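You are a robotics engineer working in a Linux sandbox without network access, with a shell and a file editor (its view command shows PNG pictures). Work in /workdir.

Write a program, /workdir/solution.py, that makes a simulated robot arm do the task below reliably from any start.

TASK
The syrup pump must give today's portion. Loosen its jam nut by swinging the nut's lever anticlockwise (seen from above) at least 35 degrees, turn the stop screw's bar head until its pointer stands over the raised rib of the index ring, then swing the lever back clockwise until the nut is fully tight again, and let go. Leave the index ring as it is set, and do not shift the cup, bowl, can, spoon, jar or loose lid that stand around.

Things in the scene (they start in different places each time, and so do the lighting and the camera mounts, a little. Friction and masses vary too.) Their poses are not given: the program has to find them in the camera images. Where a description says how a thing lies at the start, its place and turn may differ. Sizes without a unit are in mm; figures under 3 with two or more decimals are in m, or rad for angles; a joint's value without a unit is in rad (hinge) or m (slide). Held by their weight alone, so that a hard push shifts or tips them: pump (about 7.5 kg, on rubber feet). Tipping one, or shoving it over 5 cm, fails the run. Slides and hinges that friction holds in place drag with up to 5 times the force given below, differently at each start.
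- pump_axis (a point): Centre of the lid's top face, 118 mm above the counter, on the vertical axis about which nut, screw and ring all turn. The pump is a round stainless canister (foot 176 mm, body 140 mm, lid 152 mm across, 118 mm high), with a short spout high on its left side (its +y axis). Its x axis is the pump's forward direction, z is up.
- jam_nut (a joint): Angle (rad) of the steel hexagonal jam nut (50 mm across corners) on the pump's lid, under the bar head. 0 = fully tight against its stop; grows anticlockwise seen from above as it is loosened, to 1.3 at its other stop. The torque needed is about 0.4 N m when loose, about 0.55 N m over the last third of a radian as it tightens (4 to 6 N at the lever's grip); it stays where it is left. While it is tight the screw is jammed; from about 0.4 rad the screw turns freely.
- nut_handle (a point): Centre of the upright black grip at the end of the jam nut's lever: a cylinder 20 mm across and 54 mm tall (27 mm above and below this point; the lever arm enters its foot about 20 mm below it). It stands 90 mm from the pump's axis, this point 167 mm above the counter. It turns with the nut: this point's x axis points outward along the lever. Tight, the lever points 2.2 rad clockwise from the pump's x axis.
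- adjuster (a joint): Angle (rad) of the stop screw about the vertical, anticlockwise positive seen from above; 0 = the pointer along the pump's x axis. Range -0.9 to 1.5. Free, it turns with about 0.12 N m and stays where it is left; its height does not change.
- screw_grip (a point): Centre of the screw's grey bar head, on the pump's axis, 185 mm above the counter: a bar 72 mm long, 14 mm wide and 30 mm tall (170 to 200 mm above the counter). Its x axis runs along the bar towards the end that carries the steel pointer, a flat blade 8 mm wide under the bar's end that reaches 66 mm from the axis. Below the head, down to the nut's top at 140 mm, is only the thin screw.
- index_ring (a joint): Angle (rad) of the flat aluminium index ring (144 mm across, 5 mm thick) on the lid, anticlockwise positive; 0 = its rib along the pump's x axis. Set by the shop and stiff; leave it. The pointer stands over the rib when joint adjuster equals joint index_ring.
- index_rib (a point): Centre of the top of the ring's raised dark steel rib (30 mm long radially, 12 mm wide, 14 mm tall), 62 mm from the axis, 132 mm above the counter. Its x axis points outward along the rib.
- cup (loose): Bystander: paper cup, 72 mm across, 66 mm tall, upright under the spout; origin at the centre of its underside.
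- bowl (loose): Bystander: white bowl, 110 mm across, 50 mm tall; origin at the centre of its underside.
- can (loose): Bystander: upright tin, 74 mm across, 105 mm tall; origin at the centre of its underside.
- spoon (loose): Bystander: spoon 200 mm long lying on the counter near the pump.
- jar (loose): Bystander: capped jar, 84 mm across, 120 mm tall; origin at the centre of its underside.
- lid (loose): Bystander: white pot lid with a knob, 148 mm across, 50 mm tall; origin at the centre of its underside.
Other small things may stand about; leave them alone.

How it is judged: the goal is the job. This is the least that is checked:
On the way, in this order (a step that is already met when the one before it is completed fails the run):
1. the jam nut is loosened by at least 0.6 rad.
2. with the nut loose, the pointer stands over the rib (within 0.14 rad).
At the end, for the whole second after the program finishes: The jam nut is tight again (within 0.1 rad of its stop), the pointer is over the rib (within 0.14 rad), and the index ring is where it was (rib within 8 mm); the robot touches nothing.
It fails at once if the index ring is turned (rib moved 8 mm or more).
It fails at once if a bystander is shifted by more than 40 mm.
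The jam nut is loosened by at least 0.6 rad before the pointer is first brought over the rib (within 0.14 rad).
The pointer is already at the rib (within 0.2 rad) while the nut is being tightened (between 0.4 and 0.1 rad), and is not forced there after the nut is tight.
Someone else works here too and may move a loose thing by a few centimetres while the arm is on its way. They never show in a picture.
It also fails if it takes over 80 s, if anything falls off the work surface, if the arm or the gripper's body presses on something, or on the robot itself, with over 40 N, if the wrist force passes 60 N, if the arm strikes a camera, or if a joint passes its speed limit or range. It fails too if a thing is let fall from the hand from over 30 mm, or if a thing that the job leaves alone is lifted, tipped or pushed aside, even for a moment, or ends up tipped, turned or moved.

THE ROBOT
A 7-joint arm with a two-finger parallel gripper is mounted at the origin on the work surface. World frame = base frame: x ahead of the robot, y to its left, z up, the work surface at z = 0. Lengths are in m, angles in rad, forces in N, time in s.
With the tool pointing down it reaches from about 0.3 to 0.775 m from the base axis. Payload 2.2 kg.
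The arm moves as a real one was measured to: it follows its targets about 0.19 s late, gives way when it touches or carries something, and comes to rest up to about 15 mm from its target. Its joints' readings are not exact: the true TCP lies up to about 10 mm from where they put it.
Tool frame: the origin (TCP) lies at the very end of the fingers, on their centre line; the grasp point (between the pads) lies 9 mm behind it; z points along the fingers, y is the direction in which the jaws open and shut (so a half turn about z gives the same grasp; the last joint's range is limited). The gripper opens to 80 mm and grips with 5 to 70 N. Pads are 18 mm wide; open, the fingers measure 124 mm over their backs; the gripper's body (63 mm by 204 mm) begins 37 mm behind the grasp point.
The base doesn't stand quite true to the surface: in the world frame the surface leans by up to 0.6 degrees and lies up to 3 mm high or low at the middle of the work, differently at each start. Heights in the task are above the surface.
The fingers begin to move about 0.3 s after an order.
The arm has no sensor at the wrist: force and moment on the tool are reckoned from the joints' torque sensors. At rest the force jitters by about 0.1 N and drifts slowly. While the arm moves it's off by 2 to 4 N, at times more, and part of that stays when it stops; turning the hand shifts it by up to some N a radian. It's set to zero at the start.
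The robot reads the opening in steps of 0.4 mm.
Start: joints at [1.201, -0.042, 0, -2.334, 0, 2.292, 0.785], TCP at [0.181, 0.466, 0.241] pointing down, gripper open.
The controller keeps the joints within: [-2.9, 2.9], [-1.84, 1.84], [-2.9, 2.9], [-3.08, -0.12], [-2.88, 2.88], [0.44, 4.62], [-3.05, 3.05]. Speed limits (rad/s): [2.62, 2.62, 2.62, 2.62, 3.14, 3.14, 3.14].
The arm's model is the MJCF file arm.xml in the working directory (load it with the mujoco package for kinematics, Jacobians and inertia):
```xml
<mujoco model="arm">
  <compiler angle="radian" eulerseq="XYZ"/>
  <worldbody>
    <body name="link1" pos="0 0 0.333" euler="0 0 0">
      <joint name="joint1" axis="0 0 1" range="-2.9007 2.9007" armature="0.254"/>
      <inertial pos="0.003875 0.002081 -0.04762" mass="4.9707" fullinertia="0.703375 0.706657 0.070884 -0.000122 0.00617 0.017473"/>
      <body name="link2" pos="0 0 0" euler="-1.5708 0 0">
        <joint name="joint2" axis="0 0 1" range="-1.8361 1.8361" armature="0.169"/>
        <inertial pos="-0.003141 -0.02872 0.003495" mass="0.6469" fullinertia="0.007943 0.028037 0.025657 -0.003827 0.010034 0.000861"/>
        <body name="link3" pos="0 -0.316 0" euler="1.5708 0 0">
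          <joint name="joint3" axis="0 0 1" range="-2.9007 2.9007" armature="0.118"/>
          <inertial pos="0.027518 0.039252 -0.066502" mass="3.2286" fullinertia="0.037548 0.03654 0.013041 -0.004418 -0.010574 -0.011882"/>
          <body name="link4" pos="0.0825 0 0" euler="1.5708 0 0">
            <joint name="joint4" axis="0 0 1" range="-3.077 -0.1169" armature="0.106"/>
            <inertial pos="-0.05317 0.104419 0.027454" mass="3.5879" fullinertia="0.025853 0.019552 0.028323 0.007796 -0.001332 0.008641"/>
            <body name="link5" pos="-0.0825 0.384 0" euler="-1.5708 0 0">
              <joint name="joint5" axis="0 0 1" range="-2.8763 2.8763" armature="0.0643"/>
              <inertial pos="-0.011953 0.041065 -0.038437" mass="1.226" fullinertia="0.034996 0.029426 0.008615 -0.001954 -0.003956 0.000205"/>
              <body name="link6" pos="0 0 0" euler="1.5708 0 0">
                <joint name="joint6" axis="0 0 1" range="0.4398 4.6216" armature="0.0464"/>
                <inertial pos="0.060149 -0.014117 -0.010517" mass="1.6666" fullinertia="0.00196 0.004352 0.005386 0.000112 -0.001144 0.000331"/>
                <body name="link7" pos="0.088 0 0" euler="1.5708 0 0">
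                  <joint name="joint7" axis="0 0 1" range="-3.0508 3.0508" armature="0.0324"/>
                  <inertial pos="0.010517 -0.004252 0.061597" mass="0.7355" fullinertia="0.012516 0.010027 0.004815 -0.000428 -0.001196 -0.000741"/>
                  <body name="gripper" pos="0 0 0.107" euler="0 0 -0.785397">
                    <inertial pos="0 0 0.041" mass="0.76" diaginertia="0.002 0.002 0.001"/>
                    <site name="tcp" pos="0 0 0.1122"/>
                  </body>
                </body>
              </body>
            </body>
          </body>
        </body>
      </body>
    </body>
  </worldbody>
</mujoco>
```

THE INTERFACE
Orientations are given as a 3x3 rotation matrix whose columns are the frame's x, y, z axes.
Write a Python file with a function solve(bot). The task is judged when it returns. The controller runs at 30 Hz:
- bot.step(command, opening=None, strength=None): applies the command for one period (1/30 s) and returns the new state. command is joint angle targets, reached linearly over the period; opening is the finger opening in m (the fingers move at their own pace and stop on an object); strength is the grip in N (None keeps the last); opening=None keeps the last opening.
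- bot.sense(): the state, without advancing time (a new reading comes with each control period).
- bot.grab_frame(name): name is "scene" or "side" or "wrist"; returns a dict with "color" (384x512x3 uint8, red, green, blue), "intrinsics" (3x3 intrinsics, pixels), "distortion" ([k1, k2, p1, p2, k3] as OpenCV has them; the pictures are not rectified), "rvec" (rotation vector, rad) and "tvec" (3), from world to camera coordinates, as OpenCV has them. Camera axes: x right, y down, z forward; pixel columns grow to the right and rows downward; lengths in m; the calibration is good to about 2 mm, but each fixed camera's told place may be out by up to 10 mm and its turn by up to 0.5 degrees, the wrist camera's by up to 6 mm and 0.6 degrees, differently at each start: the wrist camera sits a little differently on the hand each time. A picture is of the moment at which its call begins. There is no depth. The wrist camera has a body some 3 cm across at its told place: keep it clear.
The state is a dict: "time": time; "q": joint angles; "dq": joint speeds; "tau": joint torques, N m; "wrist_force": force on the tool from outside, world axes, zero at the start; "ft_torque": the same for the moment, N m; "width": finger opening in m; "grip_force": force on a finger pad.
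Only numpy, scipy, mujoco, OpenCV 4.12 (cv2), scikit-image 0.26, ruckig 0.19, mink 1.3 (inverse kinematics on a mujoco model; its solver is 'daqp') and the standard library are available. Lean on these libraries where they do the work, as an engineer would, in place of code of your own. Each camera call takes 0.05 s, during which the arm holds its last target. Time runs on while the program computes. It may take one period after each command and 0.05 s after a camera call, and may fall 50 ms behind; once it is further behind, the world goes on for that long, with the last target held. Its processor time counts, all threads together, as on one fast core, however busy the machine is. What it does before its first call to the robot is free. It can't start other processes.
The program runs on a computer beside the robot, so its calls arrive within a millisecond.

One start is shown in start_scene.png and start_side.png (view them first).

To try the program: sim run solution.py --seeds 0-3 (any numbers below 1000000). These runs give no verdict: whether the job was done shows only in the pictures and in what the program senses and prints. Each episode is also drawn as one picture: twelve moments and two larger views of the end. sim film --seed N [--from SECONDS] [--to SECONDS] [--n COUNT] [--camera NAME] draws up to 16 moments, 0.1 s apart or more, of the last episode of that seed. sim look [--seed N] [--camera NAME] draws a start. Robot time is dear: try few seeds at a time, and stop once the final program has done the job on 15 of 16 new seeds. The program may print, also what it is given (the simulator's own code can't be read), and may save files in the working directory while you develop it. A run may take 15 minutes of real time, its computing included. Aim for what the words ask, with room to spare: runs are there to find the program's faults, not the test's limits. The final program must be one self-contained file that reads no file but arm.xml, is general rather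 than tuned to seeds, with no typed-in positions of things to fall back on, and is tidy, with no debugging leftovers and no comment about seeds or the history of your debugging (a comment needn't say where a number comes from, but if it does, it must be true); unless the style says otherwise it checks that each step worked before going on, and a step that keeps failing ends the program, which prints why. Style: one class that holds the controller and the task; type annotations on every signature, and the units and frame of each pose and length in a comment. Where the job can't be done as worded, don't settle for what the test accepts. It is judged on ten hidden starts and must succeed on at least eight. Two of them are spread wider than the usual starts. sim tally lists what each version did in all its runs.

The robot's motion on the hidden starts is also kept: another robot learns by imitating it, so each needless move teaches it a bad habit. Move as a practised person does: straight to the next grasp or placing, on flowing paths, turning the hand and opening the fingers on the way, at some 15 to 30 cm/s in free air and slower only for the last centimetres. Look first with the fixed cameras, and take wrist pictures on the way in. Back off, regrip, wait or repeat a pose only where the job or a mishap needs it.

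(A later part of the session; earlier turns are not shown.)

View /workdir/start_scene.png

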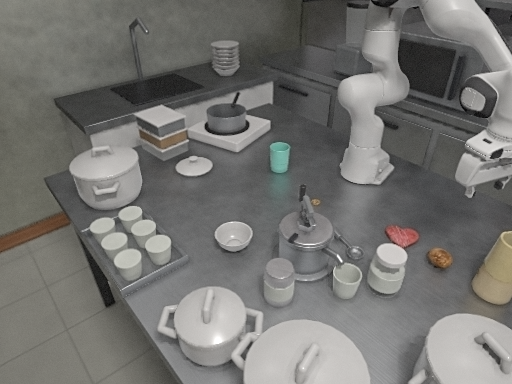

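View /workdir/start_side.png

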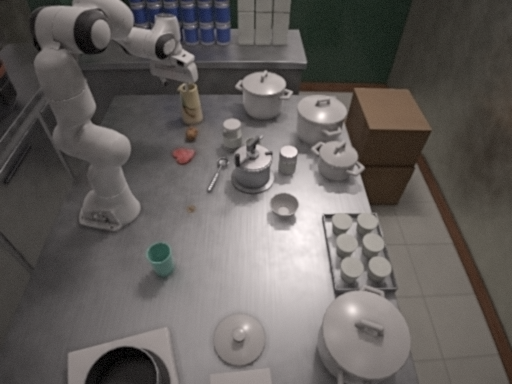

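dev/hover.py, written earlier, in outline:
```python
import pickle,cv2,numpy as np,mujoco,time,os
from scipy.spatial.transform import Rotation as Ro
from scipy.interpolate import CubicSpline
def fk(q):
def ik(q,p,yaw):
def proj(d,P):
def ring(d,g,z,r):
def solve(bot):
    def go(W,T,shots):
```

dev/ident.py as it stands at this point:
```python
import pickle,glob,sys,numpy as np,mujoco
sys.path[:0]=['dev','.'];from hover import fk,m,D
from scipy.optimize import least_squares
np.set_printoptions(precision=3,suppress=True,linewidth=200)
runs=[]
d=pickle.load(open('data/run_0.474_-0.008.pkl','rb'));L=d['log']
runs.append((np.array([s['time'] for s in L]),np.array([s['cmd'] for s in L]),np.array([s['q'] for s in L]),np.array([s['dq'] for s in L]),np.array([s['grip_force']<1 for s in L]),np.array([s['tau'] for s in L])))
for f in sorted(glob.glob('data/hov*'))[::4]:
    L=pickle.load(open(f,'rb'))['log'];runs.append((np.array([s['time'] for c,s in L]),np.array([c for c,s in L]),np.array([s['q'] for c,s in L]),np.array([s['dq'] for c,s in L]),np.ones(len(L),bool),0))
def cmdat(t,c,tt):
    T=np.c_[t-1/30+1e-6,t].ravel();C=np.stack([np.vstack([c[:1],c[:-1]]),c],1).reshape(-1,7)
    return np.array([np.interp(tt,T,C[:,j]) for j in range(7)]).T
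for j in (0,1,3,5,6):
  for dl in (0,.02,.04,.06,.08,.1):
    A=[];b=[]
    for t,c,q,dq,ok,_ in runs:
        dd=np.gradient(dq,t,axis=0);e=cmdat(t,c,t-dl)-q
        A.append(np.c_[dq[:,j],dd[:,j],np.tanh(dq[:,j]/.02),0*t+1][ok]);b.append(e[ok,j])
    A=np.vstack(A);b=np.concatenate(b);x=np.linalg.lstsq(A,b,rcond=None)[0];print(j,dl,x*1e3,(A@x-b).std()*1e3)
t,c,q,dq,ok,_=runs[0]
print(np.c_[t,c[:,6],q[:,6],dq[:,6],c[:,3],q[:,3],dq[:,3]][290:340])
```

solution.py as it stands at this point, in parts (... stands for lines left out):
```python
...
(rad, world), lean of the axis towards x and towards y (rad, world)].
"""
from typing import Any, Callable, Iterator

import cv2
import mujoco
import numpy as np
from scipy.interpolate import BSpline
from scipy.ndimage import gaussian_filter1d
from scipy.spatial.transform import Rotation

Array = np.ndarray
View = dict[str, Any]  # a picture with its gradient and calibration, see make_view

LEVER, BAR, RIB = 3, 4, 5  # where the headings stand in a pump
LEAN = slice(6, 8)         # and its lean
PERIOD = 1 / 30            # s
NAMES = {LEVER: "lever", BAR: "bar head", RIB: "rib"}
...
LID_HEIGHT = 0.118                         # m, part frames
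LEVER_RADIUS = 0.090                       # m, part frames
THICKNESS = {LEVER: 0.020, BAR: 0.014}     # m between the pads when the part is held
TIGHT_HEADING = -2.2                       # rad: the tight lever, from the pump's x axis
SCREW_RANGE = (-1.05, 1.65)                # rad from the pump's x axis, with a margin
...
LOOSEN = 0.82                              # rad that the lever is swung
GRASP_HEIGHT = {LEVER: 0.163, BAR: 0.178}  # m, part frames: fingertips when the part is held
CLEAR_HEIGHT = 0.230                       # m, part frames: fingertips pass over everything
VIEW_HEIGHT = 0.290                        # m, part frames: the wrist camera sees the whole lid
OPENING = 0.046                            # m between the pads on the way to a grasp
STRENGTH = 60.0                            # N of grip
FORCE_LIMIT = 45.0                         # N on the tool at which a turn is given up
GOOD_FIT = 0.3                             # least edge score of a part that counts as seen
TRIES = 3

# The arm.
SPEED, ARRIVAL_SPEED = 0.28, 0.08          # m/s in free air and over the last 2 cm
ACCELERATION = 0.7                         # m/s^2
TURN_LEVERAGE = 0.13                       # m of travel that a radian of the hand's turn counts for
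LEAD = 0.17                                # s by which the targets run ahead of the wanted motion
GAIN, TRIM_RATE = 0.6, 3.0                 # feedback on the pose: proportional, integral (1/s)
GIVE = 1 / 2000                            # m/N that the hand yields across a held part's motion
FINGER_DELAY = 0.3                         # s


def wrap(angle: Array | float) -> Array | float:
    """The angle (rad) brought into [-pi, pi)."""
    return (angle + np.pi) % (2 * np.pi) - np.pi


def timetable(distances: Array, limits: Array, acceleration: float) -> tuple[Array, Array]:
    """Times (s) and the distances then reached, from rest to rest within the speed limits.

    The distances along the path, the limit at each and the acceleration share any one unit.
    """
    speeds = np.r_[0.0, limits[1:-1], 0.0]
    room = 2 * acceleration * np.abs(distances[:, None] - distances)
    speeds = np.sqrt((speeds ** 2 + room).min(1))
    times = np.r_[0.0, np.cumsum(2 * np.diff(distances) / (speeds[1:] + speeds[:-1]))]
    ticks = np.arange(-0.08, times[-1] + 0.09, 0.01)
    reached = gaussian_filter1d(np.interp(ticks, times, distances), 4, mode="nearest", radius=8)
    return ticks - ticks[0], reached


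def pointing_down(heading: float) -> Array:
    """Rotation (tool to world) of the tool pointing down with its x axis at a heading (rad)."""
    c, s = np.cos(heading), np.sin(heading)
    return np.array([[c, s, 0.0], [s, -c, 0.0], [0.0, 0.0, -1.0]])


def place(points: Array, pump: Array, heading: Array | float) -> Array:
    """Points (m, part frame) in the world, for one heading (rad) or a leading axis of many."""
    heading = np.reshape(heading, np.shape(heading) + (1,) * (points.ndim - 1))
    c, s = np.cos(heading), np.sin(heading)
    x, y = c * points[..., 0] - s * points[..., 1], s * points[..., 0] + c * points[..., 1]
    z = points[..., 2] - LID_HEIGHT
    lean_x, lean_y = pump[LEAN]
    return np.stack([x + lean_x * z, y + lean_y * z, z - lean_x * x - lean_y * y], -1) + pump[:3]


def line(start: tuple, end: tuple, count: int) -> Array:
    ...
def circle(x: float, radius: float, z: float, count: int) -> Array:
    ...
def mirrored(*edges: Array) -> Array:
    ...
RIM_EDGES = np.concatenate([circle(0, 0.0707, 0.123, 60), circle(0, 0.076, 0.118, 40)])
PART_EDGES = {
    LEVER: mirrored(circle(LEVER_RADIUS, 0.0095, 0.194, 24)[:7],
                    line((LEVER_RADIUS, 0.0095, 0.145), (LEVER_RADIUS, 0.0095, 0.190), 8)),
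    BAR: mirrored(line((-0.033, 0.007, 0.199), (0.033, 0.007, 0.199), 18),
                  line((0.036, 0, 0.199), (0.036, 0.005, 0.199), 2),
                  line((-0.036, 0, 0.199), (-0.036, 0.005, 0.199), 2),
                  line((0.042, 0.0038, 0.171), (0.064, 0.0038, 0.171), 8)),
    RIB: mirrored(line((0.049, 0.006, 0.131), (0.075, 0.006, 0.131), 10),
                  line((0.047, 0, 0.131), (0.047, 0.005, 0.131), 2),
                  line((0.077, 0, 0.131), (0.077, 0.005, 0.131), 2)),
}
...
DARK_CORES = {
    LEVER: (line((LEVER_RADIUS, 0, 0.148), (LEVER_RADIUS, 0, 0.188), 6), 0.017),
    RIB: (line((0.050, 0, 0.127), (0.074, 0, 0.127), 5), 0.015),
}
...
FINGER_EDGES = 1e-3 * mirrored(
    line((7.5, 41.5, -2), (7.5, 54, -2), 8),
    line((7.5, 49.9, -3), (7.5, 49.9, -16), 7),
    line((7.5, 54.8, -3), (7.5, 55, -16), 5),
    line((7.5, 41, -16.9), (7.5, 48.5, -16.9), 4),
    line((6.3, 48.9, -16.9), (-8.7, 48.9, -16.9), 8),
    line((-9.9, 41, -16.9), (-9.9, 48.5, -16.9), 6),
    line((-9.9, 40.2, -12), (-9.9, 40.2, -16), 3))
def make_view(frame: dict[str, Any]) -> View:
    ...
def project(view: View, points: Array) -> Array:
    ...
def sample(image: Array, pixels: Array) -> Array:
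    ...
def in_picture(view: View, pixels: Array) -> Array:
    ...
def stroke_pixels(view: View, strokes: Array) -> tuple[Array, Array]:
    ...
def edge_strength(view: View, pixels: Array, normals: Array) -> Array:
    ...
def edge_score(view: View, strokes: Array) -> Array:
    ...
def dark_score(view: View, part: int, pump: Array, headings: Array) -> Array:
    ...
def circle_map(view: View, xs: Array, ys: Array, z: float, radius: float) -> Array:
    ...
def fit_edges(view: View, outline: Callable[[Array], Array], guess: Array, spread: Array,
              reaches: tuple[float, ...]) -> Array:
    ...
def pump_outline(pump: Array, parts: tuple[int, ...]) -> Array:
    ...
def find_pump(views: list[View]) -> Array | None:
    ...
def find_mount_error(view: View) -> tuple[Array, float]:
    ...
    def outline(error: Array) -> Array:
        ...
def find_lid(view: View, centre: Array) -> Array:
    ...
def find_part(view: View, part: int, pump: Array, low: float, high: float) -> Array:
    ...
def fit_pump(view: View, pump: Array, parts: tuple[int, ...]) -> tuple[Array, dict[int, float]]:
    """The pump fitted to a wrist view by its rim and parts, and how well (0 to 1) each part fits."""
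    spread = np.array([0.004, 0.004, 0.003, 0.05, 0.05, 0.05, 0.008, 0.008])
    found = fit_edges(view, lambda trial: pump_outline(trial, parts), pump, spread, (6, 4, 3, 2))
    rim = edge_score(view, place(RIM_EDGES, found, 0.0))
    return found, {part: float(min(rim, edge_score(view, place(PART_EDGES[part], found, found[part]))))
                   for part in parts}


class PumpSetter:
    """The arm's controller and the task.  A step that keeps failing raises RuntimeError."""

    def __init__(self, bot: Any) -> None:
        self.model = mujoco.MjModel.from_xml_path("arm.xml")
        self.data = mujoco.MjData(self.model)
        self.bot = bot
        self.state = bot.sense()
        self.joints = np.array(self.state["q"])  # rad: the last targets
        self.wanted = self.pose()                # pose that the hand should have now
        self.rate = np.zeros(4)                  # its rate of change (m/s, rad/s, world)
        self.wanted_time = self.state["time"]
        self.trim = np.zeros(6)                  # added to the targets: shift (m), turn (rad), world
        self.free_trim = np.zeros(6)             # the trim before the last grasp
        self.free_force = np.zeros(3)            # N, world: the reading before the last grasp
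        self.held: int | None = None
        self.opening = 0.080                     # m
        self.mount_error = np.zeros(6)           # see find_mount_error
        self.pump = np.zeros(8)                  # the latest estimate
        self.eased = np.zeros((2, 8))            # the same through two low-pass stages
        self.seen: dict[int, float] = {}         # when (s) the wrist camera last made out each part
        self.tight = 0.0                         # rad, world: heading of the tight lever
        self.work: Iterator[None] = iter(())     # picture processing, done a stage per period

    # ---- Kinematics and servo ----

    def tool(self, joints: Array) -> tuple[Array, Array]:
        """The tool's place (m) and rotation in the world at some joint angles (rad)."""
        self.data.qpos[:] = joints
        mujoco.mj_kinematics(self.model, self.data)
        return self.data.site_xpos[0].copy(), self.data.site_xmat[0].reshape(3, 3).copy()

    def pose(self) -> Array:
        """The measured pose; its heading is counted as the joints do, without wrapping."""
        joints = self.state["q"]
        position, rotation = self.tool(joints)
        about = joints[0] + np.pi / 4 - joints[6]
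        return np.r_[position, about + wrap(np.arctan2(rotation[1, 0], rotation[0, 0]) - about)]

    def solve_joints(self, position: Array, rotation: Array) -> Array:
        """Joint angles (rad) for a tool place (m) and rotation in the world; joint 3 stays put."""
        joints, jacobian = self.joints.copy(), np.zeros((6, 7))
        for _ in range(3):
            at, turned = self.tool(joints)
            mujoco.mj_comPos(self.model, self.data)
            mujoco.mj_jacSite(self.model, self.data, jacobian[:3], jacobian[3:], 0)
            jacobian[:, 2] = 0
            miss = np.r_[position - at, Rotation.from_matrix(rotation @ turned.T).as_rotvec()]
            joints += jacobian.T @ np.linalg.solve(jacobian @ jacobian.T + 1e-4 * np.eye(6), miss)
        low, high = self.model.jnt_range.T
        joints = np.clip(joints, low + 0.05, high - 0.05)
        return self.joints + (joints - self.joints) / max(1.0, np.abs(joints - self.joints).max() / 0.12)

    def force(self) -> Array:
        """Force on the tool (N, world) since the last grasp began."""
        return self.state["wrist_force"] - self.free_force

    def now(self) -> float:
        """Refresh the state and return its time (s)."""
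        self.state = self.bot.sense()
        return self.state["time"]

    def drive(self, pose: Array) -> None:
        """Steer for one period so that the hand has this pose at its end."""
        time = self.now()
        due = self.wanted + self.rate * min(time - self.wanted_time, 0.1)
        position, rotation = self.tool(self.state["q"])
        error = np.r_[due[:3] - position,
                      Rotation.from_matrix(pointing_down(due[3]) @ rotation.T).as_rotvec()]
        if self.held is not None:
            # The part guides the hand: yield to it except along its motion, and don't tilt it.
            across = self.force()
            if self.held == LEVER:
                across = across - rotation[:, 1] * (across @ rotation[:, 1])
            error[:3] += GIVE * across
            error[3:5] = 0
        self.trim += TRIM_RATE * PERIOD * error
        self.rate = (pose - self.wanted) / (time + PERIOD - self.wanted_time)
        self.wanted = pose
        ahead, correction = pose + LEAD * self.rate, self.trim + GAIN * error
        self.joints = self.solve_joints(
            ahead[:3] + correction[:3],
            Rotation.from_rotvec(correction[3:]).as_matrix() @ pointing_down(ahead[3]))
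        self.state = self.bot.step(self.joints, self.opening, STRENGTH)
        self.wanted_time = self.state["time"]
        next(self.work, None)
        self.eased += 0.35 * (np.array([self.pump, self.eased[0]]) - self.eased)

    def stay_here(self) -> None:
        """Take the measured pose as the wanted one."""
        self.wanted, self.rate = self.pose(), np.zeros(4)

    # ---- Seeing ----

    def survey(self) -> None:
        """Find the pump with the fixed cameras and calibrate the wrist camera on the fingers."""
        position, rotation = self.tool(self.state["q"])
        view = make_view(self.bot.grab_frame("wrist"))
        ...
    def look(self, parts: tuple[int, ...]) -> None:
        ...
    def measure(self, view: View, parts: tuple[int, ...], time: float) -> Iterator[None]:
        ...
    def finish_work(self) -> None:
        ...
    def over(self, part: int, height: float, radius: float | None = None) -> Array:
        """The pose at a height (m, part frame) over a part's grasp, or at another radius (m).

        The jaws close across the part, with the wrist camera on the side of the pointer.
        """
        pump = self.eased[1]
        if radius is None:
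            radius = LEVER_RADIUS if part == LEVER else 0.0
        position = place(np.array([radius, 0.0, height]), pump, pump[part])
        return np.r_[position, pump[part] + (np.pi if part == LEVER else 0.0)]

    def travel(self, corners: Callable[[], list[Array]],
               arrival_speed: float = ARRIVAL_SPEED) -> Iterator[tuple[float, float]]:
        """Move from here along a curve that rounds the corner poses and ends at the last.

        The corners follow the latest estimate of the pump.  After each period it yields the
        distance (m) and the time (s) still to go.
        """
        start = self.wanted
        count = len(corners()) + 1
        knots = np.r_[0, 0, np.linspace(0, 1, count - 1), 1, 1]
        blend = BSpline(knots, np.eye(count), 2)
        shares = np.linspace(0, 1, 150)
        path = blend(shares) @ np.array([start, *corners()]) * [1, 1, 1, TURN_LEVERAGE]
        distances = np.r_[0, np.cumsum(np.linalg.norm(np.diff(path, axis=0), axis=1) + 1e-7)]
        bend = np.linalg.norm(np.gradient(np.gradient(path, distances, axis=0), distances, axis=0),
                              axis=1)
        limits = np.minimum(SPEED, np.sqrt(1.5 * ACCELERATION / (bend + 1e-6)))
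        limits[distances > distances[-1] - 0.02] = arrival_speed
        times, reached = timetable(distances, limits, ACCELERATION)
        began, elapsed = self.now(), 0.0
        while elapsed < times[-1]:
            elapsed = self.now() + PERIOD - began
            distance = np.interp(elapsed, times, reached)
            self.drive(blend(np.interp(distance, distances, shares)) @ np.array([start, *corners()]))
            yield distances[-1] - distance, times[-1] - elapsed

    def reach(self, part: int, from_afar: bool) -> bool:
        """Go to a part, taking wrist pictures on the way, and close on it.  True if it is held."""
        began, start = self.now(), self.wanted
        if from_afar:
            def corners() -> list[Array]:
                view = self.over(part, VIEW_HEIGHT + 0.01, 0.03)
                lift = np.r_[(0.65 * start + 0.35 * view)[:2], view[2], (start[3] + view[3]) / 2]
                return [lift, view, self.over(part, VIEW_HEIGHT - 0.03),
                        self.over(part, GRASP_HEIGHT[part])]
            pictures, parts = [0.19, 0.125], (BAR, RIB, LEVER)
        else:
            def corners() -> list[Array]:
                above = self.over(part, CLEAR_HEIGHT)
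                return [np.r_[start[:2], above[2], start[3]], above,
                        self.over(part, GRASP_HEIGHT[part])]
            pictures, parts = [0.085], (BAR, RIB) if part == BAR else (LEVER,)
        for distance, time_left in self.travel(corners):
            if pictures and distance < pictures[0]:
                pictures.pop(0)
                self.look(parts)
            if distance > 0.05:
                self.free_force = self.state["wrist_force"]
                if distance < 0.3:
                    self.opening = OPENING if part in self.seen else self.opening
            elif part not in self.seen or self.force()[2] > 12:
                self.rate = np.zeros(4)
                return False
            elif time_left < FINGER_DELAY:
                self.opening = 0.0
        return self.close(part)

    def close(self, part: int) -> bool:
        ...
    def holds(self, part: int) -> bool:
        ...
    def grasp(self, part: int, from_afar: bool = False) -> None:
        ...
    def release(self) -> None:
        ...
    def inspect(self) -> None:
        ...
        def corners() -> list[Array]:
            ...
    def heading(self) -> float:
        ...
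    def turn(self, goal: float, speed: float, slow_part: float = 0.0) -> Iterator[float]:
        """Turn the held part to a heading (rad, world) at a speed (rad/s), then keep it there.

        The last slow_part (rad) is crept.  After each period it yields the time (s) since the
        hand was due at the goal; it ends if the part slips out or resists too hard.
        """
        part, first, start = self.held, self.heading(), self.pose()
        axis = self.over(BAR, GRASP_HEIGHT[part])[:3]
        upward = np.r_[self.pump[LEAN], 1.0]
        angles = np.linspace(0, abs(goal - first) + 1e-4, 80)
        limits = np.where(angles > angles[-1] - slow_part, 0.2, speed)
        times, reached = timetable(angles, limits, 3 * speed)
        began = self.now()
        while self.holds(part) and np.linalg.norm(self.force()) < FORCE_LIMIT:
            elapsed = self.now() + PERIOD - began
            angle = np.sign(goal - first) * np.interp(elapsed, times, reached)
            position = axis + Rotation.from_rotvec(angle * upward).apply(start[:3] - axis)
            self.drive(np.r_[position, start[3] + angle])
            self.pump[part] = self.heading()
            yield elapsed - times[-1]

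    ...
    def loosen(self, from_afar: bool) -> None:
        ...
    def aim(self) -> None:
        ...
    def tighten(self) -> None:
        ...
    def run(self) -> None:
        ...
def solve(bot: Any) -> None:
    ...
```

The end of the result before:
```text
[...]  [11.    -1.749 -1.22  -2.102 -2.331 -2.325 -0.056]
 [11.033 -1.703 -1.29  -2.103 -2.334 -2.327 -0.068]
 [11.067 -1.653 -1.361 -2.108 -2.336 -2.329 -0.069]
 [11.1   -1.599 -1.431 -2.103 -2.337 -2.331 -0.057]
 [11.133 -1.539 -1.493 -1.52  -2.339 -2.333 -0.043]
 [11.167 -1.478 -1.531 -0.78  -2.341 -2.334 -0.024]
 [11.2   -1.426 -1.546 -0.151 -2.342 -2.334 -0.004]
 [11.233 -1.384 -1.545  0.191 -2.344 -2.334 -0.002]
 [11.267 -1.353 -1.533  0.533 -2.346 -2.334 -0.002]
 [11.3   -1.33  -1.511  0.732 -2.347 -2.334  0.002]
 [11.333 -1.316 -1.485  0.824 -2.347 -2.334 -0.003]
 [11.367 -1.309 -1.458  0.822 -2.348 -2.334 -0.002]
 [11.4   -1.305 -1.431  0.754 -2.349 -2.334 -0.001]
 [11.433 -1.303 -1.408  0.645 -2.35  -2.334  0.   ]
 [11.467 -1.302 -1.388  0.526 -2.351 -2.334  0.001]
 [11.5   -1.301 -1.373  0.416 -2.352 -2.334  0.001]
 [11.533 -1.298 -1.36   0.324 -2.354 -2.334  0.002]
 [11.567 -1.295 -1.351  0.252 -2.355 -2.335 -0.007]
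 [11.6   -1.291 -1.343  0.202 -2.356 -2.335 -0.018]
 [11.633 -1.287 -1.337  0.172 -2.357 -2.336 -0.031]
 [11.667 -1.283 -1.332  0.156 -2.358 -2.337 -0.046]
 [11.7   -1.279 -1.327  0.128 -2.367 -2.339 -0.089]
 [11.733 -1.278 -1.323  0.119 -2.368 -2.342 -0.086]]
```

```bash
cd /workdir; cat > dev/ident2.py <<'E'
exec(open('dev/ident.py').read().split('for j in (0,1')[0])
def mats(q):
    fk(q);J=np.zeros((6,7));mujoco.mj_jacSite(m,D,J[:3],J[3:],0);mujoco.mj_forward(m,D);M=np.zeros((7,7))
    for i in range(7):
        e=np.zeros(7);e[i]=1;mujoco.mj_mulM(m,D,M[i],e)
    p=D.site_xpos[0];Jf=np.zeros((6,7));mujoco.mj_jac(m,D,Jf[:3],Jf[3:],p-D.site_xmat[0].reshape(3,3)[:,2]*.1122,8)
    return M,Jf
segs=[]
for k,(t,c,q,dq,ok,_) in enumerate(runs):
    rs=[(0,106),(170,212),(283,302),(425,len(t))] if k==0 else [(0,len(t))]
    for a,b in rs:
        if b-a>5: segs.append((t,c,q,dq,a,min(b,len(t)),[mats(x) for x in q]))
Kq=np.array([40,30,50,25,35,25,10.]);Dq=np.array([4,6,5,5,3,2,1.])
def res(x):
    dl,kq,kx,kr,dq_,dx,dr=x[:7];fr=x[7:14];bias=x[14:21];out=[]
    for t,c,q,dq,a,b,MJ in segs:
        tt=np.arange(t[a],t[b-1],1/120);C=cmdat(t,c,tt-dl);y=q[a].copy();v=dq[a].copy();Y=[];idx=np.searchsorted(t,tt).clip(0,len(t)-1)
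        for i in range(len(tt)):
            Y.append(y);M,J=MJ[idx[i]];K=np.diag(Kq*kq)+J.T*np.repeat([kx,kr],3)@J;B=np.diag(Dq*dq_+np.abs(fr)/np.sqrt(v*v+1e-4))+J.T*np.repeat([dx,dr],3)@J
            v=np.linalg.solve(M+B/120,M@v+(K@(C[i]-y)+bias)/120);y=y+v/120
        Y=np.array(Y);out.append((np.array([np.interp(t[a:b],tt,Y[:,j]) for j in range(7)]).T-q[a:b]).ravel())
    return np.concatenate(out)
x0=np.r_[.04,1,400,15,1,37,2,[.8]*7,[0]*7]
s=least_squares(res,x0,x_scale=np.r_[.02,.3,200,5,.3,20,1,[.3]*14],max_nfev=14,diff_step=None,loss='soft_l1',f_scale=.005);print(s.x,s.fun.reshape(-1,7).std(0)*1e3);np.save('data/plant.npy',s.x)
E
time OMP_NUM_THREADS=1 python dev/ident2.py
```

```text
[  0.06    0.825 504.577  13.554   1.043  52.91    2.852   1.094   1.029   1.197   0.67    0.947   0.752   0.362  -0.145   1.163  -0.095  -0.998   0.179  -0.128   0.039] [ 2.081  2.776  1.959  2.124  1.092  3.265 10.233]

real	0m44.722s
user	0m44.605s
sys	0m0.104s
```

```bash
cd /workdir; python - <<'E'
s=open('solution.py').read()
def rep(a,b):
    global s
    assert s.count(a)==1,a
    s=s.replace(a,b)
def between(a,b,new):
    global s
    i=s.index(a);j=s.index(b,i);s=s[:i]+new+s[j:]
between('# The arm.\n','def wrap','''# The motion.
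SPEED, ARRIVAL_SPEED = 0.28, 0.08          # m/s in free air and over the last 15 mm
ACCELERATION = 0.7                         # m/s^2
TURN_LEVERAGE = 0.17                       # m of travel that a radian of the hand's turn counts for
GAIN, TRIM_RATE = 0.4, 2.5                 # feedback on the pose: proportional, integral (1/s)
GIVE = 1 / 2000                            # m/N that the hand yields across a held part's motion
FINGER_DELAY = 0.3                         # s

# The arm's servo, fitted to its logged motion: springs and dampers at the joints and the flange.
SERVO_DELAY = 0.06                                                        # s
JOINT_STIFFNESS = 0.825 * np.array([40, 30, 50, 25, 35, 25, 10])          # N m/rad
JOINT_DAMPING = 1.04 * np.array([4, 6, 5, 5, 3, 2, 1])                    # N m s/rad
JOINT_FRICTION = np.array([1.09, 1.03, 1.20, 0.67, 0.95, 0.75, 0.36])     # N m
JOINT_LOAD = np.array([0.15, -1.16, 0.10, 1.00, -0.18, 0.13, -0.04])      # N m
FLANGE_STIFFNESS = np.repeat([505.0, 13.6], 3)                            # N/m, N m/rad
FLANGE_DAMPING = np.repeat([53.0, 2.85], 3)                               # N s/m, N m s/rad


''')
between('def timetable','def pointing_down','''def timetable(distances: Array, limits: Array, acceleration: float,
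              values: Array) -> tuple[Callable[[float], Array], float]:
    """Values along a path as a smooth function of time (s), and the path's duration (s).

    The path is run from rest to rest within a speed limit for each of its distances; distances,
    limits and acceleration share any one unit.
    """
    speeds = np.r_[0.0, limits[1:-1], 0.0]
    room = 2 * acceleration * np.abs(distances[:, None] - distances)
    speeds = np.sqrt((speeds ** 2 + room).min(1))
    times = 0.1 + np.r_[0.0, np.cumsum(2 * np.diff(distances) / (speeds[1:] + speeds[:-1]))]
    ticks = np.arange(0.0, times[-1] + 0.11, 0.005)
    timed = make_interp_spline(times, values, 1)(np.clip(ticks, times[0], times[-1]))
    smooth = make_interp_spline(ticks, gaussian_filter1d(timed, 11, 0, mode="nearest", radius=24), 1)
    return lambda time: smooth(np.clip(time, 0.0, ticks[-1])), ticks[-1]


''')
rep("import BSpline","import BSpline, make_interp_spline")
between("        self.joints = np.array(self.state","        self.free_trim = np.zeros",'''        self.command = np.array(self.state["q"])  # rad: the last joint targets
        self.wanted = self.pose()                # the last pose asked for
        self.plan = [self.command] * 5           # rad: joints for that pose at the latest periods
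        self.trim = np.zeros(6)                  # added to the targets: shift (m), turn (rad), world
''')
between("    def solve_joints","    def force",'''    def jacobian(self) -> Array:
        """The tool's Jacobian (world) at the joints last given to tool(); joint 3 stays put."""
        jacobian = np.zeros((6, 7))
        mujoco.mj_comPos(self.model, self.data)
        mujoco.mj_jacSite(self.model, self.data, jacobian[:3], jacobian[3:], 0)
        jacobian[:, 2] = 0
        return jacobian

    def solve_joints(self, pose: Array) -> Array:
        """Joint angles (rad) for a pose close to the last one."""
        joints = self.plan[-1].copy()
        for _ in range(3):
            miss = pose_error((pose[:3], pointing_down(pose[3])), self.tool(joints))
            joints += np.linalg.pinv(self.jacobian(), 1e-2) @ miss
        return joints

    def lead(self, joints: Array, speeds: Array, accelerations: Array) -> Array:
        """How far (rad) the targets must stand off the joints for the servo to give this motion."""
        self.data.qpos[:] = joints
        mujoco.mj_forward(self.model, self.data)
        flange, torque = np.zeros((6, 7)), np.zeros(7)
        mujoco.mj_jacBody(self.model, self.data, flange[:3], flange[3:], self.model.body("gripper").id)
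        mujoco.mj_mulM(self.model, self.data, torque, accelerations)
        torque += JOINT_DAMPING * speeds + flange.T @ (FLANGE_DAMPING * (flange @ speeds))
        torque += JOINT_FRICTION * np.tanh(speeds / 0.03) + JOINT_LOAD
        return np.linalg.solve(np.diag(JOINT_STIFFNESS) + flange.T * FLANGE_STIFFNESS @ flange, torque)

''')
between("    def drive","    # ---- Seeing",'''    def drive(self, pose: Array) -> None:
        """Steer for one period towards the next pose of a smooth motion."""
        periods = max(1.0, (self.now() - self.stepped) / PERIOD + 1)
        joints = self.solve_joints(pose)
        self.wanted, self.plan = pose, self.plan[1:] + [joints]
        before, during, after = self.plan[-3:]
        lead = self.lead(during, (after - before) / (2 * PERIOD),
                         (after - 2 * during + before) / PERIOD ** 2)
        due = self.plan[-3] + (self.plan[-5] - self.plan[-3]) * SERVO_DELAY / (2 * PERIOD)
        goal, measured = self.tool(due), self.tool(self.state["q"])
        error = pose_error(goal, measured)
        if self.held is not None:
            # The part guides the hand: yield to it except along its motion, and don't tilt it.
            across, jaws = self.force(), measured[1][:, 1]
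            if self.held == LEVER:
                across = across - jaws * (across @ jaws)
            error[:3] += GIVE * across
            error[3:5] = 0
        self.trim += TRIM_RATE * PERIOD * error
        command = during + lead + np.linalg.pinv(self.jacobian(), 1e-2) @ (self.trim + GAIN * error)
        low, high = self.model.jnt_range.T
        command = np.clip(command, low + 0.05, high - 0.05)
        self.command = np.clip(command, self.command - 0.09, self.command + 0.09)
        self.state = self.bot.step(self.command, self.opening, STRENGTH)
        self.stepped = self.state["time"]
        next(self.work, None)

    def advance(self, pose: Array) -> None:
        pass

    def stay_here(self) -> None:
        """Take the measured pose as the wanted one."""
        self.wanted = self.pose()
        self.plan = [self.solve_joints(self.wanted)] * len(self.plan)

''')
# plan is sampled on its own time base
between("    def drive","        if self.held is not None:\n            # The part guides",'''    def drive(self, pose: Array) -> None:
        """Steer for one period towards the next pose of a smooth motion."""
        time = self.now()
        self.wanted = pose
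        self.plan = self.plan[1:] + [self.solve_joints(pose)]
        self.plan_times = self.plan_times[1:] + [time]
        motion = make_interp_spline(self.plan_times, self.plan, 2)
        joints = motion(time - PERIOD)
        lead = self.lead(joints, motion(time - PERIOD, 1), motion(time - PERIOD, 2))
        goal = self.tool(motion(time - 2 * PERIOD - SERVO_DELAY))
        measured = self.tool(self.state["q"])
        error = pose_error(goal, measured)
''')
rep("command = during + lead","command = joints + lead")
rep('''        self.stepped = self.state["time"]
        next(self.work, None)

    def advance(self, pose: Array) -> None:
        pass
''','''        next(self.work, None)
        keep = np.exp(-(self.state["time"] - time + 0.0) / 0.08)
        self.eased = keep * self.eased + (1 - keep) * np.array([self.pump, *self.eased[:-1]])
''')
rep('''        keep = np.exp(-(self.state["time"] - time + 0.0) / 0.08)
        self.eased = keep * self.eased + (1 - keep) * np.array([self.pump, *self.eased[:-1]])
''','''        for stage, source in enumerate([self.pump, *self.eased[:-1]]):
            self.eased[stage] += 0.3 * (source - self.eased[stage])
''')
rep("self.eased = np.zeros((2, 8))            # the same through two low-pass stages","self.eased = np.zeros((3, 8))            # the same through three low-pass stages")
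rep("pump = self.eased[1]","pump = self.eased[-1]")
rep("        self.plan = [self.command] * 5           # rad: joints for that pose at the latest periods\n",
"        self.plan = [self.command] * 6           # rad: joints for the latest poses asked for\n        self.plan_times = [self.state[\"time\"] + k * PERIOD for k in range(-6, 0)]  # s: and when\n")
rep("def place(",'''def pose_error(goal: tuple[Array, Array], actual: tuple[Array, Array]) -> Array:
    """[shift (m), turn (rotation vector, rad)] from one (place, rotation) to another, world."""
    return np.r_[goal[0] - actual[0], Rotation.from_matrix(goal[1] @ actual[1].T).as_rotvec()]


def place(''')
between("        limits[distances > distances[-1] - 0.02]","    def reach",'''        limits[distances > distances[-1] - 0.015] = arrival_speed
        timed, duration = timetable(distances, limits, ACCELERATION,
                                    np.c_[blend(shares), distances[-1] - distances])
        began, elapsed = self.now() - PERIOD, 0.0
        while elapsed < duration:
            elapsed = self.now() - began
            *weights, distance = timed(elapsed)
            self.drive(weights @ np.array([start, *corners()]))
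            yield distance, duration - elapsed

''')
rep('''        times, reached = timetable(angles, limits, 3 * speed)
        began = self.now()
''','''        timed, duration = timetable(angles, limits, 3 * speed, np.sign(goal - first) * angles)
        began = self.now() - PERIOD
''')
rep('''            elapsed = self.now() + PERIOD - began
            angle = np.sign(goal - first) * np.interp(elapsed, times, reached)
''','''            elapsed = self.now() - began
            angle = timed(elapsed)
''')
rep("yield elapsed - times[-1]","yield elapsed - duration")
rep("                self.rate = np.zeros(4)\n","")
open('solution.py','w').write(s)
E
cat > dev/sur.py <<'E'
import sys,numpy as np,mujoco,time
sys.path[:0]=['dev','.'];from hover import fk,m,D
import solution as S
np.set_printoptions(precision=1,suppress=True,linewidth=200,sign=' ',floatmode='fixed')
src=open('dev/ident2.py').read();exec(src[src.index('def mats'):src.index('segs=')])
Kq=np.array([40,30,50,25,35,25,10.]);Dq=np.array([4,6,5,5,3,2,1.])
class Bot:
    def __init__(s,x):
        s.x=x;s.q=np.array([1.201,-.042,0,-2.334,0,2.292,.785]);s.v=np.zeros(7);s.t=0;s.c=s.q.copy();s.h=[s.c]*7;s.log=[]
    def sense(s): return dict(time=s.t,q=s.q.copy(),wrist_force=np.zeros(3),ft_torque=np.zeros(3),width=.02,grip_force=60)
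    def adv(s,c,n):
        dl,kq,kx,kr,dq_,dx,dr=s.x[:7];fr=s.x[7:14];bias=s.x[14:];M,J=mats(s.q);c0=s.c
        for i in range(n):
            s.h.append(s.h[-1]+np.clip(c0+(c-c0)*(i+1)/n-s.h[-1],-2.1/120,2.1/120));K=np.diag(Kq*kq)+J.T*np.repeat([kx,kr],3)@J;B=np.diag(Dq*dq_+np.abs(fr)/np.sqrt(s.v**2+1e-4))+J.T*np.repeat([dx,dr],3)@J
            s.v=np.linalg.solve(M+B/120,M@s.v+(K@(s.h[-8]-s.q)+bias)/120);s.q=s.q+s.v/120;s.t+=1/120
        s.c=c
    def step(s,c,*a):
        s.adv(c,4);s.log.append((s.t,fk(s.q)[0],s.C.pose()[3],s.C.wanted.copy(),fk(c)[0],s.v.copy()));return s.sense()
x=np.load('data/plant.npy')
for k in range(3):
    xx=x*(1+(k>0)*.2*np.random.default_rng(k).uniform(-1,1,21));b=Bot(xx);c=b.C=S.PumpSetter(b)
    true=np.array([.48,-.012,.12,-2.17,.9,0,0,0]);c.pump=true+[-.01,.015,0,.08,0,0,0,0];c.eased[:]=c.pump
    def look(parts):
        b.adv(b.c,6)
        def w():
            yield
            c.pump=true.copy();c.seen={3:b.t+9,4:b.t+9,5:b.t+9}
        c.work=w()
    c.look=look;c.close=lambda p:print('arrive',b.t,(c.pose()-c.wanted)*1e3) or [c.drive(c.wanted) for i in range(8)] and print('   ',(c.pose()-c.wanted)*1e3)
    c.reach(3,True);
    def jump(part,a):
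        true[part]=a;c.pump[part]=a;c.eased[:]=c.pump
        for _ in c.travel(lambda:[(c.wanted*0+c.over(part,S.GRASP_HEIGHT[part])),c.over(part,S.GRASP_HEIGHT[part])]):pass
    jump(3,-1.35);c.reach(4,False);jump(4,0);c.reach(3,False)
    L=b.log;T=np.array([l[0] for l in L]);W=np.array([l[3] for l in L]);P=np.array([np.r_[l[1],l[2]] for l in L])
    E=P-np.array([np.interp(T-.093,T,W[:,j]) for j in range(4)]).T;print('max err',np.abs(E[:,:3]).max(0)*1e3,'max dq',np.abs([l[5] for l in L]).max(0))
    if k==0:
        for i in range(1,len(L),3): print('%.2f'%T[i],P[i,:3]*1e3,'%.2f'%P[i,3],E[i,:3]*1e3,'v%.2f'%(np.linalg.norm(P[i,:3]-P[i-1,:3])/(T[i]-T[i-1])),(L[i][4]-P[i,:3])*1e3)
E
OMP_NUM_THREADS=1 python dev/sur.py
```

```text
arrive 3.333333333333324 [ 0.4  0.7  0.6  1.6]
    [ 0.2  0.4  0.3  0.7]
arrive 6.45000000000011 [ 0.5 -0.0 -0.4  1.2]
    [ 0.5 -0.2 -0.3  1.0]
arrive 10.000000000000073 [ 0.4  0.2 -0.1 -3.1]
    [ 0.3  0.1 -0.1 -2.9]
max err [ 1.1  2.5  1.5] max dq [ 0.7  0.5  0.0  0.4  0.0  0.8  1.7]
0.07 [ 180.7  466.0  241.0] 1.20 [-0.1 -0.1 -0.4] v0.01 [ 1.3 -3.8  6.7]
0.17 [ 180.9  465.6  241.1] 1.20 [-0.1 -0.1 -0.5] v0.01 [  3.8 -14.7  11.1]
0.27 [ 182.6  463.2  242.5] 1.20 [-0.1  0.5 -0.2] v0.05 [  7.0 -26.2  14.8]
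0.37 [ 186.7  456.4  245.1] 1.20 [ 0.3  0.3  0.2] v0.11 [ 11.3 -40.2  18.5]
0.47 [ 194.3  442.9  249.6] 1.19 [ 0.8 -0.6  0.5] v0.19 [ 14.7 -49.3  20.0]
0.57 [ 205.0  423.4  255.8] 1.19 [ 0.9 -1.3  0.6] v0.25 [ 16.3 -51.3  18.8]
0.67 [ 217.5  400.7  262.6] 1.18 [ 0.8 -1.3  0.6] v0.27 [ 16.5 -50.2  17.2]
0.77 [ 230.5  377.2  269.1] 1.17 [ 0.5 -1.1  0.5] v0.28 [ 16.6 -49.5  16.0]
0.87 [ 243.8  353.6  275.0] 1.16 [ 0.4 -0.9  0.3] v0.28 [ 16.7 -48.9  14.9]
0.97 [ 257.1  329.9  280.4] 1.15 [ 0.3 -0.7  0.2] v0.28 [ 16.7 -48.3  13.7]
1.07 [ 270.5  306.1  285.2] 1.14 [ 0.3 -0.5  0.0] v0.28 [ 16.8 -47.6  12.5]
1.17 [ 284.0  282.1  289.4] 1.13 [ 0.3 -0.4 -0.1] v0.28 [ 16.9 -46.9  11.2]
1.27 [ 297.5  258.1  293.1] 1.13 [ 0.2 -0.3 -0.1] v0.28 [ 17.2 -46.2  10.0]
1.37 [ 311.0  233.9  296.1] 1.12 [ 0.1 -0.2 -0.2] v0.28 [ 17.8 -45.2   9.0]
1.47 [ 324.6  209.7  298.6] 1.11 [ 0.1 -0.1 -0.1] v0.28 [ 20.3 -43.5   8.9]
1.57 [ 338.2  185.4  300.3] 1.10 [ 0.0 -0.1 -0.2] v0.28 [ 26.8 -40.6   4.0]
1.67 [ 351.8  161.0  301.2] 1.10 [-0.1 -0.1 -0.3] v0.28 [ 30.8 -39.6   1.7]
1.77 [ 365.3  136.6  301.7] 1.09 [-0.3 -0.1 -0.2] v0.28 [ 32.5 -39.7   0.4]
1.87 [ 378.7  112.1  301.9] 1.09 [-0.4 -0.1  0.0] v0.28 [ 32.9 -40.4  -0.7]
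1.97 [ 391.9   87.5  301.5] 1.08 [-0.3 -0.0  0.1] v0.28 [ 32.6 -41.4  -1.8]
2.07 [ 404.9   62.7  300.6] 1.07 [-0.1  0.0  0.0] v0.28 [ 31.4 -42.6  -3.0]
2.17 [ 417.1   37.5  299.0] 1.07 [ 0.1  0.0 -0.2] v0.28 [ 28.9 -43.9  -4.3]
2.32 [ 432.7    0.0  295.0] 1.06 [-0.1  0.8 -0.3] v0.25 [ 17.2 -38.5  -5.9]
2.42 [439.4 -22.3 290.9] 1.06 [-0.6  2.5 -0.2] v0.24 [  5.5 -35.5  -9.9]
2.57 [440.6 -52.9 280.1] 1.03 [-0.7  0.5 -0.4] v0.21 [-10.7 -17.0 -31.7]
2.67 [436.4 -65.9 267.2] 1.02 [ 0.0 -0.3  1.1] v0.21 [ -1.8 -16.1 -52.0]
2.77 [432.2 -75.7 243.4] 1.00 [-0.4  0.4  0.3] v0.28 [  1.8  -9.4 -47.8]
2.87 [429.4 -81.2 216.6] 0.99 [-0.9  0.8 -0.8] v0.26 [  4.0  -5.6 -32.7]
2.97 [428.4 -83.8 194.9] 0.98 [-1.1  0.8 -1.2] v0.19 [  4.8  -3.2 -18.9]
3.07 [428.5 -84.9 180.5] 0.98 [-0.8  0.9 -1.0] v0.12 [  4.9  -1.9 -11.4]
3.17 [429.0 -85.2 171.7] 0.97 [-0.2  0.9 -0.6] v0.07 [ 4.3 -1.7 -4.3]
3.27 [429.5 -85.5 166.9] 0.97 [ 0.3  0.8 -0.1] v0.04 [ 3.8 -1.6  1.4]
3.37 [429.6 -85.6 165.4] 0.97 [ 0.4  0.7  0.2] v0.01 [ 0.6 -1.0  4.4]
3.47 [429.6 -85.8 165.3] 0.97 [ 0.3  0.5  0.3] v0.00 [ 0.5 -1.0  4.2]
3.57 [429.5 -85.9 165.3] 0.97 [ 0.3  0.4  0.3] v0.00 [ 0.5 -0.9  4.1]
3.67 [429.4 -86.0 165.3] 0.97 [ 0.2  0.3  0.3] v0.00 [ 1.8 -1.3  3.5]
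3.77 [429.5 -86.1 165.3] 0.97 [ 0.1  0.2  0.3] v0.00 [ 8.3 -2.7  0.5]
3.87 [430.5 -86.4 165.4] 0.98 [-0.1  0.2  0.4] v0.02 [14.9 -3.7 -1.1]
3.97 [434.4 -87.3 165.5] 1.02 [ 0.0  0.0  0.5] v0.05 [21.1 -4.4 -2.0]
4.07 [441.8 -88.8 165.4] 1.09 [ 0.3 -0.1  0.4] v0.09 [26.7 -5.0 -2.6]
4.17 [452.0 -90.9 165.3] 1.20 [ 0.5 -0.3  0.3] v0.11 [28.6 -4.9 -1.6]
4.27 [464.1 -93.3 165.1] 1.33 [ 0.4 -0.4  0.1] v0.13 [25.5 -4.1  0.2]
4.37 [475.7 -95.6 165.0] 1.47 [ 0.3 -0.4  0.0] v0.11 [19.2 -2.9  1.6]
4.47 [484.9 -97.3 165.0] 1.59 [ 0.0 -0.4 -0.0] v0.08 [13.2 -1.9  2.2]
4.57 [491.1 -98.5 164.9] 1.67 [-0.1 -0.3 -0.1] v0.05 [10.7 -1.7  1.7]
4.67 [495.2 -99.3 164.8] 1.72 [-0.1 -0.3 -0.2] v0.04 [ 8.2 -1.2  2.3]
4.77 [498.2 -99.8 164.8] 1.76 [-0.1 -0.2 -0.2] v0.03 [ 3.8 -0.5  3.3]
4.87 [499.3 -99.9 164.9] 1.78 [-0.3 -0.1 -0.1] v0.00 [ 1.0  0.1  4.0]
4.97 [499.4 -99.9 164.9] 1.79 [-0.3 -0.1 -0.1] v0.00 [-1.7  0.7  9.7]
5.07 [499.6 -99.8 165.7] 1.79 [-0.1 -0.0 -0.1] v0.01 [-4.6  1.9 23.1]
5.17 [499.5 -99.7 170.1] 1.79 [-0.2  0.0  0.1] v0.07 [-5.6  5.1 36.0]
5.27 [499.0 -99.0 181.4] 1.78 [-0.5 -0.0  0.6] v0.14 [-6.5 11.8 41.9]
5.37 [498.2 -95.8 198.1] 1.76 [-0.6  0.0  1.0] v0.18 [-7.8 19.1 33.9]
5.47 [496.7 -88.0 214.6] 1.70 [-0.5  0.5  0.7] v0.18 [-11.9  24.0  20.0]
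5.57 [494.4 -76.1 225.9] 1.59 [-0.2  1.0  0.3] v0.16 [-12.5  24.2   9.5]
5.67 [491.4 -62.5 230.8] 1.46 [-0.2  1.0 -0.0] v0.14 [-8.3 23.4  1.6]
5.77 [488.0 -48.7 231.0] 1.32 [-0.4  0.9 -0.3] v0.14 [-6.0 22.1 -7.0]
5.92 [483.7 -30.0 224.1] 1.13 [-0.3 -0.2  0.6] v0.13 [  2.0  13.5 -25.0]
6.02 [481.5 -20.7 213.6] 1.02 [-0.2 -0.9  0.4] v0.15 [  3.4   7.8 -22.1]
6.12 [480.4 -14.9 201.1] 0.94 [-0.2 -0.3 -0.1] v0.13 [  4.1   3.8 -15.7]
6.22 [480.0 -12.4 190.9] 0.91 [-0.2  0.4 -0.8] v0.09 [  4.5   0.8 -10.9]
6.32 [480.1 -11.9 183.3] 0.90 [ 0.1  0.2 -1.1] v0.06 [ 4.2 -0.4 -0.6]
6.42 [480.4 -12.0 179.9] 0.90 [ 0.4 -0.0 -0.7] v0.02 [ 1.9 -0.4  4.1]
6.52 [480.5 -12.1 179.6] 0.90 [ 0.5 -0.1 -0.5] v0.00 [ 0.7 -0.3  4.7]
6.62 [480.5 -12.1 179.7] 0.90 [ 0.5 -0.1 -0.3] v0.00 [ 0.5 -0.2  4.6]
6.72 [480.5 -12.2 179.7] 0.90 [ 0.5 -0.2 -0.3] v0.00 [ 0.3 -0.1  4.6]
6.82 [480.5 -12.2 179.8] 0.90 [ 0.5 -0.2 -0.2] v0.00 [ 0.2  0.3  4.5]
6.92 [480.5 -12.2 179.9] 0.90 [ 0.5 -0.2 -0.1] v0.00 [ 0.1  0.3  4.5]
7.02 [480.5 -12.2 179.9] 0.88 [ 0.5 -0.2 -0.1] v0.00 [ 0.0  0.1  4.5]
7.12 [480.4 -12.2 179.9] 0.83 [ 0.4 -0.2 -0.1] v0.00 [-0.0 -0.2  4.5]
7.22 [480.3 -12.2 179.9] 0.73 [ 0.3 -0.2 -0.1] v0.00 [-0.0 -0.5  4.4]
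7.32 [480.3 -12.1 180.0] 0.60 [ 0.3 -0.1 -0.0] v0.00 [-0.0 -0.7  4.4]
7.42 [480.2 -12.1 180.0] 0.44 [ 0.2 -0.1 -0.0] v0.00 [ 0.0 -0.6  4.4]
7.52 [480.2 -12.1 180.0] 0.29 [ 0.2 -0.1 -0.0] v0.00 [ 0.1 -0.3  4.4]
7.62 [480.1 -12.0 180.0] 0.18 [ 0.1 -0.0  0.0] v0.00 [ 0.1 -0.1  4.4]
7.72 [480.0 -12.0 180.0] 0.10 [ 0.0 -0.0  0.0] v0.00 [ 0.2  0.1  4.4]
7.82 [480.0 -12.0 180.0] 0.05 [-0.0  0.0  0.0] v0.00 [ 0.3  0.1  4.3]
7.92 [479.9 -12.0 180.1] 0.02 [-0.1  0.0  0.1] v0.00 [ 0.3  0.3  4.3]
8.02 [479.9 -12.0 180.1] 0.01 [-0.1  0.0  0.1] v0.00 [ 0.1 -0.1  5.1]
8.12 [479.9 -12.0 180.2] 0.00 [-0.1  0.0  0.1] v0.00 [-3.9 -0.2 14.2]
8.22 [480.0 -12.0 181.7] 0.00 [ 0.0  0.0  0.1] v0.03 [-4.7 -2.1 27.1]
8.32 [479.9 -12.2 188.0] 0.01 [-0.2  0.1  0.4] v0.08 [-2.8 -7.1 32.0]
8.42 [480.0 -13.8 199.5] 0.03 [-0.5  0.4  0.6] v0.13 [  0.2 -12.2  27.5]
8.52 [481.0 -18.3 211.8] 0.10 [-0.5  0.1  0.7] v0.13 [  1.9 -14.5  19.9]
8.62 [482.5 -25.4 221.2] 0.23 [-0.4 -0.3  0.6] v0.11 [  2.5 -14.1  13.7]
8.72 [484.2 -33.2 227.0] 0.38 [-0.4 -0.6  0.5] v0.09 [  5.4 -13.8   7.0]
8.82 [485.9 -40.9 230.1] 0.53 [-0.4 -0.7  0.4] v0.08 [  6.9 -13.7   3.3]
8.92 [487.6 -48.5 231.7] 0.69 [-0.5 -0.5  0.3] v0.08 [  8.1 -13.9   1.0]
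9.02 [489.5 -55.9 231.9] 0.84 [-0.3 -0.2  0.0] v0.08 [ 10.2 -14.5  -1.8]
9.12 [491.4 -63.5 230.9] 1.00 [-0.2 -0.1 -0.3] v0.08 [ 12.2 -15.0  -5.1]
9.22 [493.1 -71.2 228.7] 1.16 [-0.2 -0.0 -0.6] v0.08 [ 12.7 -15.0  -9.6]
9.32 [495.0 -78.9 224.5] 1.31 [-0.0 -0.1 -0.7] v0.09 [ 12.4 -14.4 -16.8]
9.47 [497.5 -89.3 212.8] 1.53 [ 0.1  0.3  0.1] v0.11 [  7.7  -9.3 -25.4]
9.57 [498.9 -94.6 200.7] 1.65 [ 0.3  0.6  0.4] v0.14 [  5.0  -5.9 -22.0]
9.67 [499.6 -97.9 187.5] 1.73 [ 0.2  0.2  0.1] v0.13 [  3.9  -3.1 -15.3]
9.77 [499.7 -99.2 176.9] 1.77 [ 0.1  0.1 -0.5] v0.10 [  4.0  -1.7 -11.0]
9.87 [499.8 -99.5 169.1] 1.79 [ 0.1  0.2 -0.9] v0.07 [ 3.7 -1.1 -1.1]
9.97 [500.1 -99.6 165.3] 1.79 [ 0.4  0.2 -0.5] v0.02 [ 1.8 -0.6  3.7]
10.07 [500.0 -99.6 164.8] 1.79 [ 0.3  0.2 -0.2] v0.00 [ 0.5 -0.4  4.4]
10.17 [500.0 -99.7 164.9] 1.79 [ 0.3  0.1 -0.1] v0.00 [ 0.4 -0.4  4.3]
10.27 [500.0 -99.7 164.9] 1.79 [ 0.3  0.1 -0.1] v0.00 [ 0.4 -0.4  4.3]
arrive 3.333333333333324 [-0.4  0.8 -0.3 -2.2]
    [-0.6  0.4 -0.3 -1.9]
arrive 6.45000000000011 [ 0.6 -0.7 -0.9 11.1]
    [ 0.3 -0.7 -0.9  9.9]
arrive 10.000000000000073 [  0.4   0.9  -0.4 -16.2]
    [  0.0   0.7  -0.6 -14.2]
max err [ 2.4  3.0  2.4] max dq [ 0.7  0.5  0.0  0.4  0.0  0.8  1.7]
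arrive 3.333333333333324 [ 0.6  0.7  1.0  4.7]
    [ 0.4  0.4  0.6  3.5]
arrive 6.45000000000011 [ 0.7  0.0 -0.1 -5.5]
    [ 0.7 -0.2  0.1 -5.8]
arrive 10.000000000000073 [ 0.4  0.1  0.2  6.4]
    [ 0.4  0.0  0.2  6.1]
max err [ 1.5  2.4  2.1] max dq [ 0.7  0.5  0.0  0.4  0.0  0.8  1.7]
```

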